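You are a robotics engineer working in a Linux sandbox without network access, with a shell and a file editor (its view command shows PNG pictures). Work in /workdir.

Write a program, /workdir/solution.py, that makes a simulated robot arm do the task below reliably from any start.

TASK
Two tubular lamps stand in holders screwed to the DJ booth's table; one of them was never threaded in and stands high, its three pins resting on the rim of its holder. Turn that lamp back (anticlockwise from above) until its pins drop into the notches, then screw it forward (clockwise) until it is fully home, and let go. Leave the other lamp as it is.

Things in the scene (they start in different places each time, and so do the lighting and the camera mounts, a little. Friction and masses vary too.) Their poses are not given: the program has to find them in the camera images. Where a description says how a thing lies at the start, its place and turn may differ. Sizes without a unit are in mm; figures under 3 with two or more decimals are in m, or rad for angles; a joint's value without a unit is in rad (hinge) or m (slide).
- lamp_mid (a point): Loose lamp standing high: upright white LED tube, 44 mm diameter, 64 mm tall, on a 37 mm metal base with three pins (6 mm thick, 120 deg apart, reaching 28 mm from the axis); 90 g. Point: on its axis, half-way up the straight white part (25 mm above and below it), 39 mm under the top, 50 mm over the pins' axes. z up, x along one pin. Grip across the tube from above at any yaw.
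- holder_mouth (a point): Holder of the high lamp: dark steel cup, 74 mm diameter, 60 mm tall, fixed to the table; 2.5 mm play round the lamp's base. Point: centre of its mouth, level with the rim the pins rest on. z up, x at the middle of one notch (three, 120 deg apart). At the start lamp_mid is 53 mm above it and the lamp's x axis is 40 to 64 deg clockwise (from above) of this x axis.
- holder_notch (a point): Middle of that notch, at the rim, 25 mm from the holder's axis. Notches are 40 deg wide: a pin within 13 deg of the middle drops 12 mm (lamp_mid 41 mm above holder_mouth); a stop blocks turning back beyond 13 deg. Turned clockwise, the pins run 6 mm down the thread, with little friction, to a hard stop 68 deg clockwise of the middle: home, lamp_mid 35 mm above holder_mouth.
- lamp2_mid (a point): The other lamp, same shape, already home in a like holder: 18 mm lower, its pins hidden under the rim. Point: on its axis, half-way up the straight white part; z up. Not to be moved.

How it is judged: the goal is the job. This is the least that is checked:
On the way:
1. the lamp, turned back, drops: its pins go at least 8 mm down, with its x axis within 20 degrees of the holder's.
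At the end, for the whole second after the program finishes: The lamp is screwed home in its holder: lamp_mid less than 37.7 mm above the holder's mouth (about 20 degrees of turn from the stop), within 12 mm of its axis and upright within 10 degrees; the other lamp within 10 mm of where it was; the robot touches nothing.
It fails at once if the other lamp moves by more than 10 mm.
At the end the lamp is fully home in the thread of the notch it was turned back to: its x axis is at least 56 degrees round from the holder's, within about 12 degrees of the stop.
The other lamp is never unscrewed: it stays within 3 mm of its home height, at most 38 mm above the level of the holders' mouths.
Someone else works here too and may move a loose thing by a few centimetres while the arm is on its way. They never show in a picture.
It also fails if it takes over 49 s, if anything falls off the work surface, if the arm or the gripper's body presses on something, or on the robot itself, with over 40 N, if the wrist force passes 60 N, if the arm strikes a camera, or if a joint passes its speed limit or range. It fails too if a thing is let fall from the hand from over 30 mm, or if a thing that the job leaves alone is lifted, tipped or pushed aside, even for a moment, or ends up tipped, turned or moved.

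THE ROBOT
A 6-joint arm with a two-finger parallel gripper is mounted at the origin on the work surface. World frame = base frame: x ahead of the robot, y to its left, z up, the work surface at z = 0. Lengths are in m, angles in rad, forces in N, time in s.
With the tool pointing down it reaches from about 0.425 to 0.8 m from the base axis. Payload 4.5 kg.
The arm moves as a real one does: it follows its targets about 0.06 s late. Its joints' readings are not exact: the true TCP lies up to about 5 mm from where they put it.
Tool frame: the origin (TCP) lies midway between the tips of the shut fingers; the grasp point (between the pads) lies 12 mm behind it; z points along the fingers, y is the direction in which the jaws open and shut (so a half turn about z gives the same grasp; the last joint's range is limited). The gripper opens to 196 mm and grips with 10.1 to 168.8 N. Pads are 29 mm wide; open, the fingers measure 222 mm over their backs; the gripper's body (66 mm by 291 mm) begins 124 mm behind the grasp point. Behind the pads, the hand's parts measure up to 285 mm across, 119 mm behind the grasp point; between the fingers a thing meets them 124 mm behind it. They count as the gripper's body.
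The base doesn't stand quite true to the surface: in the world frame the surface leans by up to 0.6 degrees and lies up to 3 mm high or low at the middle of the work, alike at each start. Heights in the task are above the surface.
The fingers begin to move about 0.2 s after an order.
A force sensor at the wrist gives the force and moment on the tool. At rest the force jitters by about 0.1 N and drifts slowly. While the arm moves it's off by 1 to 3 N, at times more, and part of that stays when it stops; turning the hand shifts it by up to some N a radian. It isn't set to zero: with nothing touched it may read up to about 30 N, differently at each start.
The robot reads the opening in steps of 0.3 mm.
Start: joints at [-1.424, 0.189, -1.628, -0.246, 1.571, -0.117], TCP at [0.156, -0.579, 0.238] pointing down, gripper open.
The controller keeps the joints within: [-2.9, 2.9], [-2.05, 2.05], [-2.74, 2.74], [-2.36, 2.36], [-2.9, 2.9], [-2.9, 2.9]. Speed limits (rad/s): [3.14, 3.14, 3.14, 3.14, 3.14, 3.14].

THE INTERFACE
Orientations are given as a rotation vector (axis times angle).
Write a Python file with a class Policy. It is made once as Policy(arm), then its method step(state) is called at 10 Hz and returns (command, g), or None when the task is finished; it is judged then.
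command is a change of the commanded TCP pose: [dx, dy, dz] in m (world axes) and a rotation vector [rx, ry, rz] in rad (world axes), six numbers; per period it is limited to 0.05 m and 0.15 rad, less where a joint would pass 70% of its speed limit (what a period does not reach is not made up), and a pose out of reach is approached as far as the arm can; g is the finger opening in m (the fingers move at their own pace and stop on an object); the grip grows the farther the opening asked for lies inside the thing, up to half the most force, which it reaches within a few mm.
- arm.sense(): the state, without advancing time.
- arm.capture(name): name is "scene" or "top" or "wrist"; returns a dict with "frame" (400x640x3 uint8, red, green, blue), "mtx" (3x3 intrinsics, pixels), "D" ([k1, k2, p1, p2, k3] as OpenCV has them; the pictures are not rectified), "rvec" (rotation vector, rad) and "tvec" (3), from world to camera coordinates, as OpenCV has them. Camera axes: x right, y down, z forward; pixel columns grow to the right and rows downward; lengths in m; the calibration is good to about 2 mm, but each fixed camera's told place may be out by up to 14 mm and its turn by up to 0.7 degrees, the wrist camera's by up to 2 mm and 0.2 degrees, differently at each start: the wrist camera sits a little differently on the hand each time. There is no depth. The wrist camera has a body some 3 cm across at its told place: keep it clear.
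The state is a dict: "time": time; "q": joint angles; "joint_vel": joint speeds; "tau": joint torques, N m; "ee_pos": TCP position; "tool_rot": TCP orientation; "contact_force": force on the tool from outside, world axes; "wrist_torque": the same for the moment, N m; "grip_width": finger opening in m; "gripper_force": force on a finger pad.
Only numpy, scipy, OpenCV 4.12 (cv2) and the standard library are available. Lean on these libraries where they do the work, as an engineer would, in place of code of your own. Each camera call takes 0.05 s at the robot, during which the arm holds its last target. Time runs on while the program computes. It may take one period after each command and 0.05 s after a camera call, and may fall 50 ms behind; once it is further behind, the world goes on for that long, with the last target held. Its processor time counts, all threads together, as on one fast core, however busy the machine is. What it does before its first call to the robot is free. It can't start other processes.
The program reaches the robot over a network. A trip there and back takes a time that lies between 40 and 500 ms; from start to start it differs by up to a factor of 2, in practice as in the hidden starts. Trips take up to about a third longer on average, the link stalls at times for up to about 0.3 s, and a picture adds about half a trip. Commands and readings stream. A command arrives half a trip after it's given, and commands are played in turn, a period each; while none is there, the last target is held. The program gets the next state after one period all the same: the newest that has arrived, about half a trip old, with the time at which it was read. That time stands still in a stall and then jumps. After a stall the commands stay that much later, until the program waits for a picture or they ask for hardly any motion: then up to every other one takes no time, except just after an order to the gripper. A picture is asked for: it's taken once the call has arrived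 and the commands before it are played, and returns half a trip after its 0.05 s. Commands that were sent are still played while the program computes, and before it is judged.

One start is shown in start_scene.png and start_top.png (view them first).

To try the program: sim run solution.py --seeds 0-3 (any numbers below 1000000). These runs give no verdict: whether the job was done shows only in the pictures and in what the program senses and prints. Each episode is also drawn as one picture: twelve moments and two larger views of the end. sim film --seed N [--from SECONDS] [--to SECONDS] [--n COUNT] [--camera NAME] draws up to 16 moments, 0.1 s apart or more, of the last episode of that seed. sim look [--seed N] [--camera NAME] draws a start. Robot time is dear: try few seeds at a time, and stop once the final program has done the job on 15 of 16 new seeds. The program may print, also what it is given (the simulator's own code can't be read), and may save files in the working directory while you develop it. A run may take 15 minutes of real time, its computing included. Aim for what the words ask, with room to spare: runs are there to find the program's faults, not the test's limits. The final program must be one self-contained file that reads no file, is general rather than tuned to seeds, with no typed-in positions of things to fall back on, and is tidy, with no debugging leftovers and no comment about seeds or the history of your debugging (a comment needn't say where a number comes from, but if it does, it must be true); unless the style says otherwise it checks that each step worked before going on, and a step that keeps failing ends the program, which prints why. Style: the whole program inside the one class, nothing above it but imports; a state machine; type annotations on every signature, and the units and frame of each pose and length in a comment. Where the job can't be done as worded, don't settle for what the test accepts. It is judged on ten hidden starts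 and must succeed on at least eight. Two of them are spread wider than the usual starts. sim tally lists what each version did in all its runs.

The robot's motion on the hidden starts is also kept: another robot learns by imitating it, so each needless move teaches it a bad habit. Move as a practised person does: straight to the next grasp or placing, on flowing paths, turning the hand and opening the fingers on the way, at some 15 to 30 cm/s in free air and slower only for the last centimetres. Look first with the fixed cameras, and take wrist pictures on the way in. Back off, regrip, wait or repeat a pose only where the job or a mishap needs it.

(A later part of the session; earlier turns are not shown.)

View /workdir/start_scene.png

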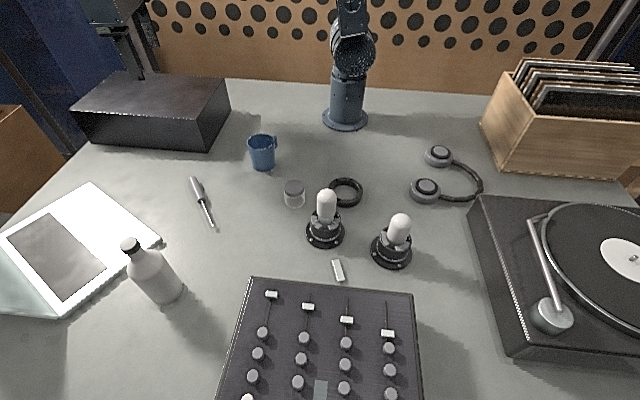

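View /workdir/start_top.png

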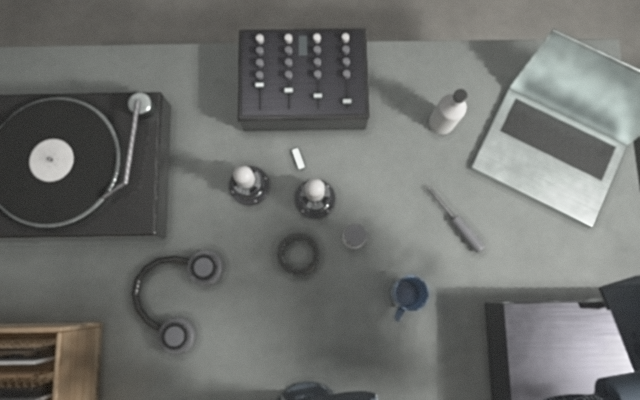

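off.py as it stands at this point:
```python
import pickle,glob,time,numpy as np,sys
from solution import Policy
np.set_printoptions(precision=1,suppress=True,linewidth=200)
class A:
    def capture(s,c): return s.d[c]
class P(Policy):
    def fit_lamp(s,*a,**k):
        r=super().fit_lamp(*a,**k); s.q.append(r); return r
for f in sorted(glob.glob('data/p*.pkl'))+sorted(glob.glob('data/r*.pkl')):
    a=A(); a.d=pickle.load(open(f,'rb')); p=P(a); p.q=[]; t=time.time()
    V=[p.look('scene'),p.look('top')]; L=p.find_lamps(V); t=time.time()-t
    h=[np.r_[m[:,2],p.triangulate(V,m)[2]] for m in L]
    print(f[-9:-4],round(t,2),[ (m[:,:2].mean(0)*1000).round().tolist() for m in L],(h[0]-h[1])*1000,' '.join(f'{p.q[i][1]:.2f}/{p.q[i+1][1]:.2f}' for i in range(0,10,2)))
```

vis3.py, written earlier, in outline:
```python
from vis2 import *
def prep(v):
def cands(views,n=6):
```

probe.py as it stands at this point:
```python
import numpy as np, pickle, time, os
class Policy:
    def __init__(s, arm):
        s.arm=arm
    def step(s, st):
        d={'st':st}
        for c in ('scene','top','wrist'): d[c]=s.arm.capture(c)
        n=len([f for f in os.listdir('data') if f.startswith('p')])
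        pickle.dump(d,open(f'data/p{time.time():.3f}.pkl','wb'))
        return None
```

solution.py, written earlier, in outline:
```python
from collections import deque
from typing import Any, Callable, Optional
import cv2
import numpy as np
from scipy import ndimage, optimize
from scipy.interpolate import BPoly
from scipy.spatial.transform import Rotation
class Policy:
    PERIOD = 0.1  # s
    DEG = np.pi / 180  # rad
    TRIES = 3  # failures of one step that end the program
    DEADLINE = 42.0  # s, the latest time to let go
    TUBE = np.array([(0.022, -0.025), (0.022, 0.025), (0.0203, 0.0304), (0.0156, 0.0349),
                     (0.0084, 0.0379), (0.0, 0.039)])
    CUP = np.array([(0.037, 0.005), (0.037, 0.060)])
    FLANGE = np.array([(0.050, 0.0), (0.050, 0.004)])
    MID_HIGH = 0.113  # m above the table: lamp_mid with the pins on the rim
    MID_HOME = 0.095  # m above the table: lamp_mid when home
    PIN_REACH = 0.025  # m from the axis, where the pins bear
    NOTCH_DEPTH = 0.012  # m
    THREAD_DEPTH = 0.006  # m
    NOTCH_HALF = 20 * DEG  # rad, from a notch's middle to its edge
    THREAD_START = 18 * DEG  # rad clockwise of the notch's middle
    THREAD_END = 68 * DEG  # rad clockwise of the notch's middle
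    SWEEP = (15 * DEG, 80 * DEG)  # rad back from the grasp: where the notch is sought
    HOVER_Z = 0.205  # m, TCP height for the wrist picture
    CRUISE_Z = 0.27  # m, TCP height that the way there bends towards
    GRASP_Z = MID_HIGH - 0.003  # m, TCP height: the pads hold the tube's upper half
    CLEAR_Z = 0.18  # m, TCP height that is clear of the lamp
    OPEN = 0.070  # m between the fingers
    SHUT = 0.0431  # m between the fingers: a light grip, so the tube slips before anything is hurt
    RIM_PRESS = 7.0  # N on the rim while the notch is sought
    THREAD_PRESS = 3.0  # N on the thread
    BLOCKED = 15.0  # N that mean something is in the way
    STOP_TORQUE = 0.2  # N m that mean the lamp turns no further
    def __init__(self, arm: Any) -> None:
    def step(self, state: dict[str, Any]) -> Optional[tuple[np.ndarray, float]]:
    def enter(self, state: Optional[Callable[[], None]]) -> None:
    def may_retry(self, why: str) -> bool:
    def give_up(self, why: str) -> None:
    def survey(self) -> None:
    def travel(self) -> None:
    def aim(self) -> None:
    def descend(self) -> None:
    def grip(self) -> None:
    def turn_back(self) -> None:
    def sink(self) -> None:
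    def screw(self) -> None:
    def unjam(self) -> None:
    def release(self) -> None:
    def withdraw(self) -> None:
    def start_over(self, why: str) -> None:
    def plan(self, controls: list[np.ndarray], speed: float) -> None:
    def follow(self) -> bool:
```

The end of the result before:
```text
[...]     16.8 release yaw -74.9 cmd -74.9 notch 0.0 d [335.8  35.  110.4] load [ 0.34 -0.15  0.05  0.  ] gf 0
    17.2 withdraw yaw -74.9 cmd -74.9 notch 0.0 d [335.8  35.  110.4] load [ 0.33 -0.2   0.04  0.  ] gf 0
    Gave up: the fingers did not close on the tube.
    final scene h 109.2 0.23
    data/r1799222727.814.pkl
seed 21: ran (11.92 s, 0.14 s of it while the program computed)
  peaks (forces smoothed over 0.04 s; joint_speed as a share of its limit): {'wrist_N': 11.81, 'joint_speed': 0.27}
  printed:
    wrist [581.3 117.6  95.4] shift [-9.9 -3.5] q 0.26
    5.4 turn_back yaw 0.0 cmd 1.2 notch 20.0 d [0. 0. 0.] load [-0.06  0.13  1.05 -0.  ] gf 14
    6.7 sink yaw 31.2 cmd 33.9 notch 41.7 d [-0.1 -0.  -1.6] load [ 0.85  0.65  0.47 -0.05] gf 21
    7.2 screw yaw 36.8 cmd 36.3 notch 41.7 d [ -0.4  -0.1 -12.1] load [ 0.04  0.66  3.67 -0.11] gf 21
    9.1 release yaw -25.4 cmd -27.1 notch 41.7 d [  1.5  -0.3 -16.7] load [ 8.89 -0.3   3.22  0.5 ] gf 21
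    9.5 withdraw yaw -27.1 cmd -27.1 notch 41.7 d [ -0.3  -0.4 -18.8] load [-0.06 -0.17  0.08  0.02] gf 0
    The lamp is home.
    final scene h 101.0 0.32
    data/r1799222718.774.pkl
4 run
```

```bash
cd /workdir; python3 off.py | tail -7; cat > c.py <<'E'
import pickle,numpy as np,cv2
from solution import Policy
from vis3 import draw,FL
class A:
    def capture(s,c): return s.d[c]
d=pickle.load(open('data/r1799222727.814.pkl','rb'))
r1=np.hstack([cv2.resize(d[c]['frame'][80:320,140:500,::-1],(900,600),interpolation=cv2.INTER_CUBIC) for c in('scene','top')])
a=A(); a.d=d=pickle.load(open('data/r1799222718.774.pkl','rb')); p=Policy(a); ims=[]
for c in [k for k in d if k[:5] in('scene','wrist')]:
    v=p.look(c); m,q=p.fit_lamp(v,d['fit'][:2],0.04); print(c,m,q); ims.append(draw(v,m*[1,1,0],m,FL,50,450))
cv2.imwrite('m.png',np.vstack([r1,np.hstack(ims)]))
E
python3 c.py
```

View /workdir/m.png

```text
3.819 0.26 [[566.0, -111.0], [467.0, 116.0]] [-15.9 -14.5 -16.4] 0.33/0.30 0.28/0.28 0.19/0.18 0.13/0.13 0.17/0.19
4.640 0.26 [[521.0, 163.0], [590.0, -220.0]] [-15.8 -18.3 -19.4] 0.35/0.28 0.24/0.27 0.17/0.17 0.13/0.12 0.13/0.09
5.567 0.24 [[561.0, -112.0], [620.0, 216.0]] [-15.6 -18.7 -20.7] 0.34/0.30 0.34/0.29 0.12/0.14 0.15/0.17 0.19/0.09
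6.068 0.27 [[582.0, 152.0], [535.0, -243.0]] [-16.7 -28.4 -17.1] 0.30/0.33 0.28/0.30 0.16/0.21 0.17/0.18 0.14/0.14
8.774 0.25 [[548.0, -119.0], [591.0, 121.0]] [-15.8 -16.1 -15. ] 0.30/0.23 0.33/0.25 0.16/0.13 0.20/0.20 0.12/0.13
9.288 0.25 [[573.0, 146.0], [561.0, -216.0]] [14.4 10.8 13.1] 0.33/0.30 0.23/0.09 0.31/0.27 0.18/0.17 0.20/0.12
7.814 0.25 [[551.0, 147.0], [340.0, 27.0]] [-12.8 -19.5 -13.9] 0.35/0.30 0.12/0.11 0.18/0.16 0.21/0.20 0.22/0.09
scene [0.58138806 0.11480532 0.11356478] 0.29829278588294983
wrist [0.5813373  0.11757109 0.095     ] 0.25925737619400024
scene4 [0.58128591 0.11495594 0.1009994 ] 0.31663498282432556
wrist5 [0.58227986 0.11832005 0.08220414] 0.24385014176368713
```

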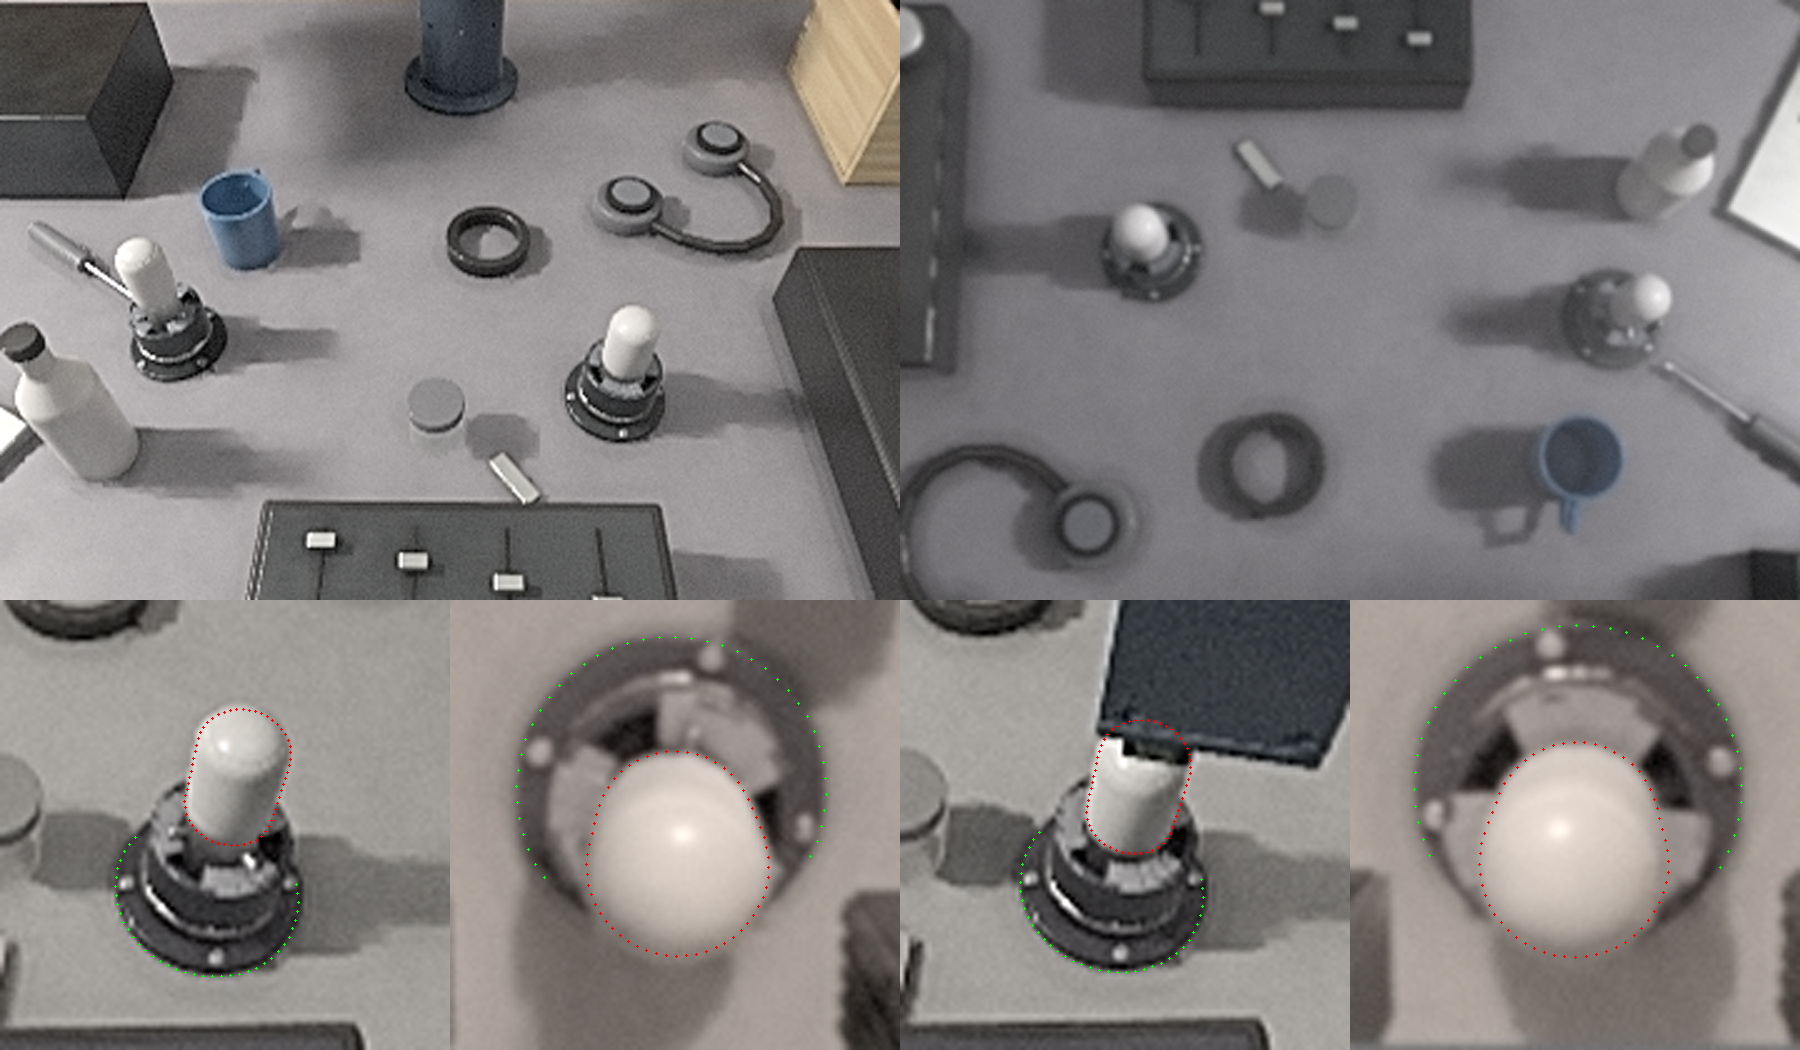

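```bash
cd /workdir; sim run probe.py --seeds 30-57 | grep -c ran; cat > feat.py <<'E'
import pickle,glob,numpy as np,cv2,hashlib
from solution import Policy
from scipy import ndimage
class A:
    def capture(s,c): return s.d[c]
def sets():
    seen=set()
    for f in sorted(glob.glob('data/p*.pkl'))+sorted(glob.glob('data/r*.pkl')):
        a=A(); a.d=pickle.load(open(f,'rb')); k=tuple(np.round(a.d['scene']['tvec'],5))
        if k in seen: continue
        seen.add(k); yield f,a
if __name__=='__main__':
  rows=[]
  for f,a in sets():
    p=Policy(a); V=[p.look('scene'),p.look('top')]
    grid = np.dstack(np.meshgrid(np.arange(0.25, 0.85, 0.006), np.arange(-0.55, 0.55, 0.006)))
    maps = [p.contrast(v, grid) for v in V]
    joint = sum(ndimage.maximum_filter(m, 7) + 0.01 * m for m in maps)
    for k in range(12):
        j=joint.max(); dist = np.linalg.norm(grid - grid.reshape(-1, 2)[joint.argmax()], axis=-1); joint[dist<0.07]=-9; near=dist<0.04
        r=dict(f=f,k=k,j=j,mids=[],q=[],white=[],dark=[])
        for v,m in zip(V,maps):
            mid,q=p.fit_lamp(v,grid[near][m[near].argmax()],0.03); r['mids'].append(mid); r['q'].append(q)
            an=np.linspace(0,6.28,12,endpoint=False); ring=lambda R,z:p.sample(v,'brightness',np.c_[mid[0]+R*np.cos(an),mid[1]+R*np.sin(an),np.full(12,z)][None])[0]
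            r['white'].append(np.mean(ring(0.009,mid[2]+0.036))-np.median(ring(0.07,0)))
        rows.append(r)
  pickle.dump(rows,open('rows.pkl','wb'))
  np.set_printoptions(precision=2,suppress=True,linewidth=200)
  for f in dict.fromkeys(r['f'] for r in rows):
    R=sorted([r for r in rows if r['f']==f],key=lambda r:-(np.mean(r['q'])+0.2*min(r['white'][1],0.3)))
    print(f[-9:-4],' | '.join(f"k{r['k']:<2d} j{r['j']:.2f} {r['mids'][1][0]:.2f},{r['mids'][1][1]:+.2f} q{r['q'][0]:.2f}/{r['q'][1]:.2f} w{r['white'][0]:+.2f}/{r['white'][1]:+.2f}" for r in R[:4]))
E
python3 feat.py
```

```text
28
8.762 k0  j1.43 0.51,+0.17 q0.35/0.28 w+0.36/+0.41 | k1  j1.21 0.58,-0.21 q0.24/0.27 w+0.23/+0.26 | k11 j0.60 0.42,+0.07 q0.21/0.20 w-0.02/+0.01 | k2  j1.15 0.74,+0.41 q0.17/0.17 w+0.23/+0.14
9.530 k0  j1.49 0.58,-0.11 q0.33/0.30 w+0.28/+0.35 | k1  j1.48 0.48,+0.12 q0.28/0.28 w+0.29/+0.34 | k11 j0.63 0.58,+0.55 q0.18/0.11 w+1.02/+1.06 | k2  j1.15 0.76,+0.39 q0.19/0.18 w+0.05/+0.04
0.991 k1  j1.38 0.48,+0.14 q0.41/0.31 w+0.39/+0.43 | k0  j1.51 0.42,-0.12 q0.39/0.31 w+0.48/+0.56 | k11 j0.74 0.75,+0.39 q0.19/0.18 w+0.09/+0.03 | k2  j1.28 0.62,-0.48 q0.14/0.13 w+0.17/+0.26
1.081 k0  j1.50 0.57,-0.12 q0.34/0.30 w+0.29/+0.38 | k1  j1.47 0.63,+0.21 q0.34/0.29 w+0.32/+0.41 | k4  j1.06 0.59,+0.55 q0.19/0.09 w+0.96/+1.00 | k3  j1.07 0.77,+0.40 q0.15/0.17 w+0.24/+0.19
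2.063 k0  j1.48 0.46,+0.25 q0.37/0.32 w+0.30/+0.35 | k1  j1.35 0.52,-0.14 q0.29/0.29 w+0.26/+0.31 | k4  j0.97 0.39,+0.26 q0.27/0.14 w+0.35/+0.06 | k2  j1.33 0.57,+0.54 q0.19/0.10 w+1.10/+1.06
2.112 k0  j1.56 0.55,+0.20 q0.46/0.34 w+0.54/+0.63 | k1  j1.50 0.58,-0.19 q0.36/0.35 w+0.52/+0.63 | k2  j1.22 0.39,+0.02 q0.19/0.25 w+0.09/-0.03 | k3  j1.17 0.58,+0.53 q0.21/0.09 w+0.98/+1.10
7.024 k0  j1.54 0.53,+0.18 q0.35/0.30 w+0.27/+0.33 | k1  j1.32 0.50,-0.16 q0.35/0.29 w+0.26/+0.31 | k4  j1.01 0.74,+0.39 q0.18/0.18 w+0.02/+0.12 | k6  j0.80 0.56,+0.55 q0.19/0.09 w+0.94/+1.10
7.268 k1  j1.47 0.58,+0.20 q0.36/0.27 w+0.37/+0.35 | k0  j1.48 0.55,-0.16 q0.36/0.27 w+0.32/+0.42 | k11 j0.67 0.55,-0.16 q0.13/0.27 w+0.07/+0.42 | k4  j0.86 0.58,+0.53 q0.21/0.08 w+1.05/+1.02
9.037 k1  j1.34 0.51,-0.05 q0.42/0.32 w+0.51/+0.60 | k0  j1.51 0.61,+0.14 q0.35/0.29 w+0.40/+0.39 | k3  j1.17 0.59,+0.55 q0.21/0.10 w+1.05/+1.08 | k2  j1.21 0.35,+0.01 q0.20/0.18 w+0.26/+0.00
9.420 k0  j1.53 0.57,-0.20 q0.31/0.32 w+0.49/+0.43 | k1  j1.44 0.54,+0.24 q0.34/0.28 w+0.27/+0.33 | k4  j1.13 0.74,+0.38 q0.17/0.18 w+0.05/+0.56 | k3  j1.21 0.58,+0.54 q0.17/0.09 w+0.84/+1.05
2.269 k1  j1.38 0.46,-0.14 q0.40/0.32 w+0.25/+0.29 | k0  j1.53 0.38,+0.23 q0.38/0.32 w+0.30/+0.34 | k4  j1.01 0.33,-0.02 q0.21/0.21 w-0.11/+0.03 | k2  j1.31 0.56,+0.54 q0.17/0.10 w+1.07/+1.12
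2.703 k0  j1.52 0.51,-0.20 q0.34/0.29 w+0.30/+0.31 | k1  j1.25 0.60,+0.11 q0.28/0.24 w+0.39/+0.33 | k2  j1.09 0.75,+0.39 q0.18/0.18 w+0.12/+0.02 | k3  j0.98 0.61,-0.47 q0.11/0.13 w+0.09/+0.40
5.164 k0  j1.56 0.51,+0.22 q0.40/0.31 w+0.29/+0.31 | k1  j1.44 0.46,-0.06 q0.22/0.32 w+0.29/+0.34 | k3  j1.17 0.58,+0.55 q0.21/0.10 w+1.09/+1.09 | k2  j1.27 0.75,+0.40 q0.18/0.18 w+0.45/+0.13
5.246 k1  j1.36 0.48,-0.15 q0.39/0.27 w+0.45/+0.55 | k0  j1.42 0.58,+0.15 q0.33/0.27 w+0.37/+0.35 | k3  j1.16 0.35,+0.03 q0.22/0.19 w+0.13/-0.03 | k2  j1.21 0.77,+0.41 q0.19/0.17 w+0.42/-0.04
8.095 k0  j1.45 0.57,+0.15 q0.33/0.30 w+0.33/+0.42 | k2  j1.17 0.56,-0.21 q0.31/0.27 w+0.34/+0.62 | k1  j1.21 0.57,+0.55 q0.23/0.09 w+1.04/+1.03 | k3  j1.08 0.74,+0.40 q0.18/0.17 w-0.18/-0.07
8.096 k0  j1.55 0.58,+0.16 q0.30/0.33 w+0.31/+0.43 | k1  j1.34 0.53,-0.24 q0.28/0.30 w+0.44/+0.59 | k4  j0.87 0.23,-0.47 q0.14/0.14 w+0.45/+0.28 | k2  j1.12 0.36,+0.05 q0.16/0.21 w+0.14/-0.01
0.289 k0  j1.40 0.56,+0.01 q0.42/0.26 w+0.24/+0.27 | k1  j1.36 0.53,-0.16 q0.39/0.27 w+0.26/+0.29 | k2  j1.11 0.74,+0.40 q0.19/0.18 w-0.04/+0.12 | k3  j0.97 0.40,+0.03 q0.15/0.17 w+0.00/-0.04
0.438 k0  j1.54 0.51,+0.16 q0.38/0.35 w+0.46/+0.61 | k1  j1.39 0.55,-0.15 q0.31/0.34 w+0.36/+0.49 | k2  j1.21 0.57,+0.53 q0.23/0.10 w+0.92/+1.03 | k4  j1.10 0.35,+0.03 q0.22/0.23 w+0.18/-0.13
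7.471 k0  j1.47 0.53,+0.14 q0.35/0.27 w+0.23/+0.30 | k1  j1.33 0.55,-0.11 q0.28/0.26 w+0.25/+0.25 | k2  j1.16 0.38,+0.04 q0.19/0.23 w+0.03/-0.02 | k4  j1.11 0.75,+0.42 q0.21/0.19 w+0.03/+0.01
7.763 k1  j1.41 0.53,+0.16 q0.31/0.25 w+0.31/+0.40 | k0  j1.46 0.61,-0.17 q0.27/0.26 w+0.45/+0.44 | k6  j0.89 0.63,-0.11 q0.27/0.10 w+0.45/+0.05 | k4  j1.06 0.75,+0.39 q0.18/0.18 w+0.03/+0.06
8.067 k2  j1.19 0.46,-0.21 q0.35/0.27 w+0.33/+0.36 | k0  j1.51 0.58,+0.12 q0.30/0.27 w+0.28/+0.38 | k10 j0.67 0.58,+0.12 q0.25/0.27 w+0.08/+0.39 | k11 j0.61 0.40,-0.24 q0.35/0.10 w+0.33/+0.45
8.174 k1  j1.48 0.48,+0.12 q0.39/0.30 w+0.43/+0.51 | k0  j1.51 0.54,-0.11 q0.28/0.31 w+0.39/+0.44 | k3  j1.11 0.56,+0.53 q0.23/0.09 w+1.02/+1.04 | k2  j1.19 0.36,-0.02 q0.19/0.21 w+0.09/-0.02
3.270 k0  j1.57 0.52,-0.14 q0.33/0.27 w+0.30/+0.35 | k1  j1.33 0.45,+0.21 q0.36/0.22 w+0.30/+0.34 | k5  j0.89 0.60,+0.52 q0.17/0.16 w+0.95/+0.87 | k2  j1.01 0.75,+0.38 q0.18/0.17 w+0.07/+0.05
4.448 k0  j1.46 0.51,+0.15 q0.39/0.28 w+0.32/+0.42 | k1  j1.36 0.55,-0.14 q0.33/0.26 w+0.34/+0.41 | k2  j1.03 0.57,+0.53 q0.20/0.09 w+1.05/+1.11 | k5  j0.94 0.61,-0.48 q0.15/0.11 w+0.23/+0.35
4.485 k0  j1.46 0.54,+0.12 q0.32/0.23 w+0.30/+0.33 | k1  j1.24 0.51,-0.28 q0.26/0.22 w+0.27/+0.31 | k2  j1.20 0.58,+0.54 q0.18/0.09 w+0.71/+0.98 | k5  j0.90 0.37,+0.05 q0.19/0.15 w-0.03/+0.05
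4.775 k1  j1.48 0.47,-0.25 q0.35/0.29 w+0.31/+0.36 | k0  j1.52 0.55,+0.16 q0.31/0.28 w+0.30/+0.37 | k2  j1.28 0.58,+0.55 q0.19/0.09 w+0.99/+1.10 | k3  j1.11 0.76,+0.40 q0.18/0.18 w+0.09/+0.07
9.077 k1  j1.36 0.47,+0.07 q0.29/0.27 w+0.35/+0.29 | k0  j1.47 0.61,-0.19 q0.28/0.24 w+0.45/+0.41 | k2  j1.19 0.58,+0.55 q0.21/0.10 w+1.08/+1.13 | k4  j1.15 0.34,-0.02 q0.20/0.17 w+0.39/+0.09
0.418 k0  j1.43 0.52,+0.14 q0.38/0.29 w+0.25/+0.32 | k1  j1.42 0.53,-0.14 q0.36/0.26 w+0.30/+0.31 | k9  j0.73 0.50,+0.20 q0.38/0.07 w+0.25/-0.08 | k3  j0.95 0.73,+0.38 q0.19/0.19 w-0.01/+0.05
0.800 k0  j1.52 0.57,+0.15 q0.32/0.27 w+0.35/+0.41 | k1  j1.39 0.48,-0.07 q0.30/0.28 w+0.31/+0.40 | k2  j1.05 0.57,+0.54 q0.22/0.09 w+1.02/+1.09 | k3  j1.04 0.75,+0.39 q0.20/0.19 w+0.06/+0.04
1.410 k1  j1.43 0.53,-0.16 q0.37/0.28 w+0.47/+0.39 | k0  j1.49 0.52,+0.16 q0.36/0.29 w+0.25/+0.31 | k10 j0.69 0.52,+0.16 q0.14/0.29 w-0.13/+0.31 | k2  j1.17 0.74,+0.40 q0.21/0.17 w+0.03/+0.02
4.686 k1  j1.47 0.47,-0.14 q0.36/0.27 w+0.36/+0.37 | k0  j1.51 0.45,+0.21 q0.30/0.28 w+0.25/+0.25 | k4  j0.97 0.59,+0.53 q0.22/0.09 w+0.98/+1.00 | k2  j1.13 0.40,+0.05 q0.19/0.18 w+0.21/-0.01
6.547 k1  j1.39 0.47,-0.01 q0.28/0.32 w+0.31/+0.40 | k0  j1.43 0.52,-0.21 q0.31/0.29 w+0.33/+0.39 | k3  j1.01 0.33,+0.08 q0.17/0.20 w+0.03/+0.00 | k2  j1.21 0.75,+0.40 q0.17/0.17 w+0.20/+0.06
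6.623 k0  j1.49 0.53,-0.16 q0.36/0.30 w+0.26/+0.30 | k1  j1.46 0.50,+0.08 q0.31/0.28 w+0.44/+0.47 | k2  j1.22 0.59,+0.53 q0.21/0.09 w+1.03/+1.07 | k3  j1.04 0.41,-0.00 q0.21/0.19 w-0.00/-0.00
7.519 k1  j1.40 0.54,-0.15 q0.40/0.30 w+0.31/+0.35 | k0  j1.41 0.54,+0.11 q0.34/0.27 w+0.26/+0.34 | k2  j1.17 0.62,-0.48 q0.13/0.13 w+0.10/+0.37 | k10 j0.78 0.56,+0.55 q0.18/0.08 w+0.94/+0.97
0.386 k0  j1.43 0.50,+0.01 q0.37/0.33 w+0.38/+0.38 | k1  j1.36 0.55,-0.16 q0.32/0.30 w+0.24/+0.32 | k2  j1.27 0.60,+0.52 q0.19/0.23 w+1.07/+1.00 | k3  j1.10 0.75,+0.38 q0.17/0.18 w+0.16/+0.07
2.040 k0  j1.54 0.63,-0.12 q0.31/0.29 w+0.40/+0.44 | k1  j1.39 0.57,+0.24 q0.34/0.27 w+0.29/+0.39 | k4  j0.97 0.64,-0.43 q0.15/0.13 w+0.02/+0.37 | k2  j1.09 0.77,+0.41 q0.18/0.20 w+0.04/+0.01
2.558 k0  j1.53 0.61,+0.03 q0.32/0.30 w+0.42/+0.38 | k1  j1.38 0.43,-0.21 q0.28/0.29 w+0.24/+0.34 | k7  j0.86 0.65,+0.06 q0.32/0.10 w+0.42/+0.19 | k3  j1.15 0.75,+0.38 q0.18/0.17 w+0.16/+0.52
4.049 k1  j1.31 0.48,+0.21 q0.35/0.28 w+0.35/+0.45 | k0  j1.39 0.53,-0.23 q0.29/0.28 w+0.35/+0.37 | k2  j1.19 0.61,+0.53 q0.16/0.22 w+0.99/+0.91 | k5  j0.88 0.41,+0.23 q0.29/0.11 w+0.47/+0.12
6.366 k0  j1.46 0.48,-0.14 q0.34/0.28 w+0.30/+0.33 | k1  j1.40 0.48,+0.15 q0.31/0.26 w+0.29/+0.35 | k5  j0.95 0.59,+0.52 q0.16/0.22 w+0.96/+0.96 | k2  j1.23 0.60,-0.48 q0.11/0.13 w+0.25/+0.40
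8.057 k1  j1.34 0.46,-0.15 q0.35/0.27 w+0.29/+0.37 | k0  j1.36 0.62,+0.15 q0.27/0.30 w+0.55/+0.59 | k3  j0.96 0.75,+0.40 q0.17/0.19 w-0.01/+0.01 | k11 j0.68 0.61,+0.21 q0.18/0.12 w+0.56/+0.02
9.014 k0  j1.54 0.57,+0.12 q0.35/0.28 w+0.28/+0.35 | k1  j1.48 0.55,-0.17 q0.32/0.30 w+0.24/+0.31 | k2  j1.26 0.75,+0.38 q0.19/0.19 w-0.03/+0.12 | k6  j0.80 0.57,+0.53 q0.19/0.09 w+1.08/+1.06
0.164 k1  j1.43 0.47,-0.03 q0.38/0.31 w+0.29/+0.37 | k0  j1.45 0.51,+0.20 q0.34/0.27 w+0.31/+0.41 | k2  j1.16 0.73,+0.37 q0.17/0.18 w+0.07/+0.39 | k8  j0.67 0.57,+0.53 q0.20/0.09 w+1.01/+1.08
2.087 k0  j1.46 0.54,+0.17 q0.40/0.26 w+0.25/+0.29 | k1  j1.17 0.63,-0.28 q0.28/0.26 w+0.29/+0.28 | k7  j0.68 0.63,-0.28 q0.19/0.26 w+0.24/+0.28 | k5  j1.04 0.57,+0.54 q0.21/0.09 w+1.07/+1.00
3.933 k0  j1.57 0.56,+0.23 q0.33/0.32 w+0.34/+0.41 | k1  j1.31 0.47,-0.20 q0.27/0.26 w+0.21/+0.24 | k4  j0.99 0.56,+0.54 q0.19/0.10 w+0.91/+1.11 | k2  j1.10 0.40,+0.02 q0.16/0.20 w+0.22/-0.00
4.832 k0  j1.41 0.46,-0.09 q0.41/0.29 w+0.31/+0.42 | k1  j1.32 0.54,+0.02 q0.37/0.28 w+0.39/+0.63 | k2  j1.17 0.76,+0.38 q0.17/0.18 w+0.26/+0.05 | k4  j1.04 0.38,+0.06 q0.15/0.21 w-0.04/-0.02
5.622 k1  j1.43 0.53,-0.21 q0.43/0.30 w+0.29/+0.29 | k0  j1.46 0.62,+0.17 q0.30/0.29 w+0.31/+0.34 | k4  j1.08 0.38,-0.01 q0.22/0.21 w-0.00/-0.08 | k2  j1.29 0.60,+0.53 q0.16/0.10 w+1.07/+1.00
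8.774 k1  j1.28 0.56,-0.11 q0.33/0.25 w+0.23/+0.25 | k0  j1.45 0.60,+0.13 q0.30/0.23 w+0.27/+0.28 | k2  j1.23 0.63,-0.46 q0.16/0.13 w+0.16/+0.36 | k3  j1.11 0.37,+0.07 q0.20/0.20 w+0.04/-0.04
7.814 k0  j1.55 0.55,+0.14 q0.35/0.30 w+0.32/+0.41 | k5  j1.10 0.48,-0.32 q0.30/0.21 w+0.32/+0.33 | k2  j1.20 0.73,+0.37 q0.18/0.16 w+0.12/+0.28 | k4  j1.12 0.57,+0.53 q0.22/0.09 w+1.04/+1.06
```

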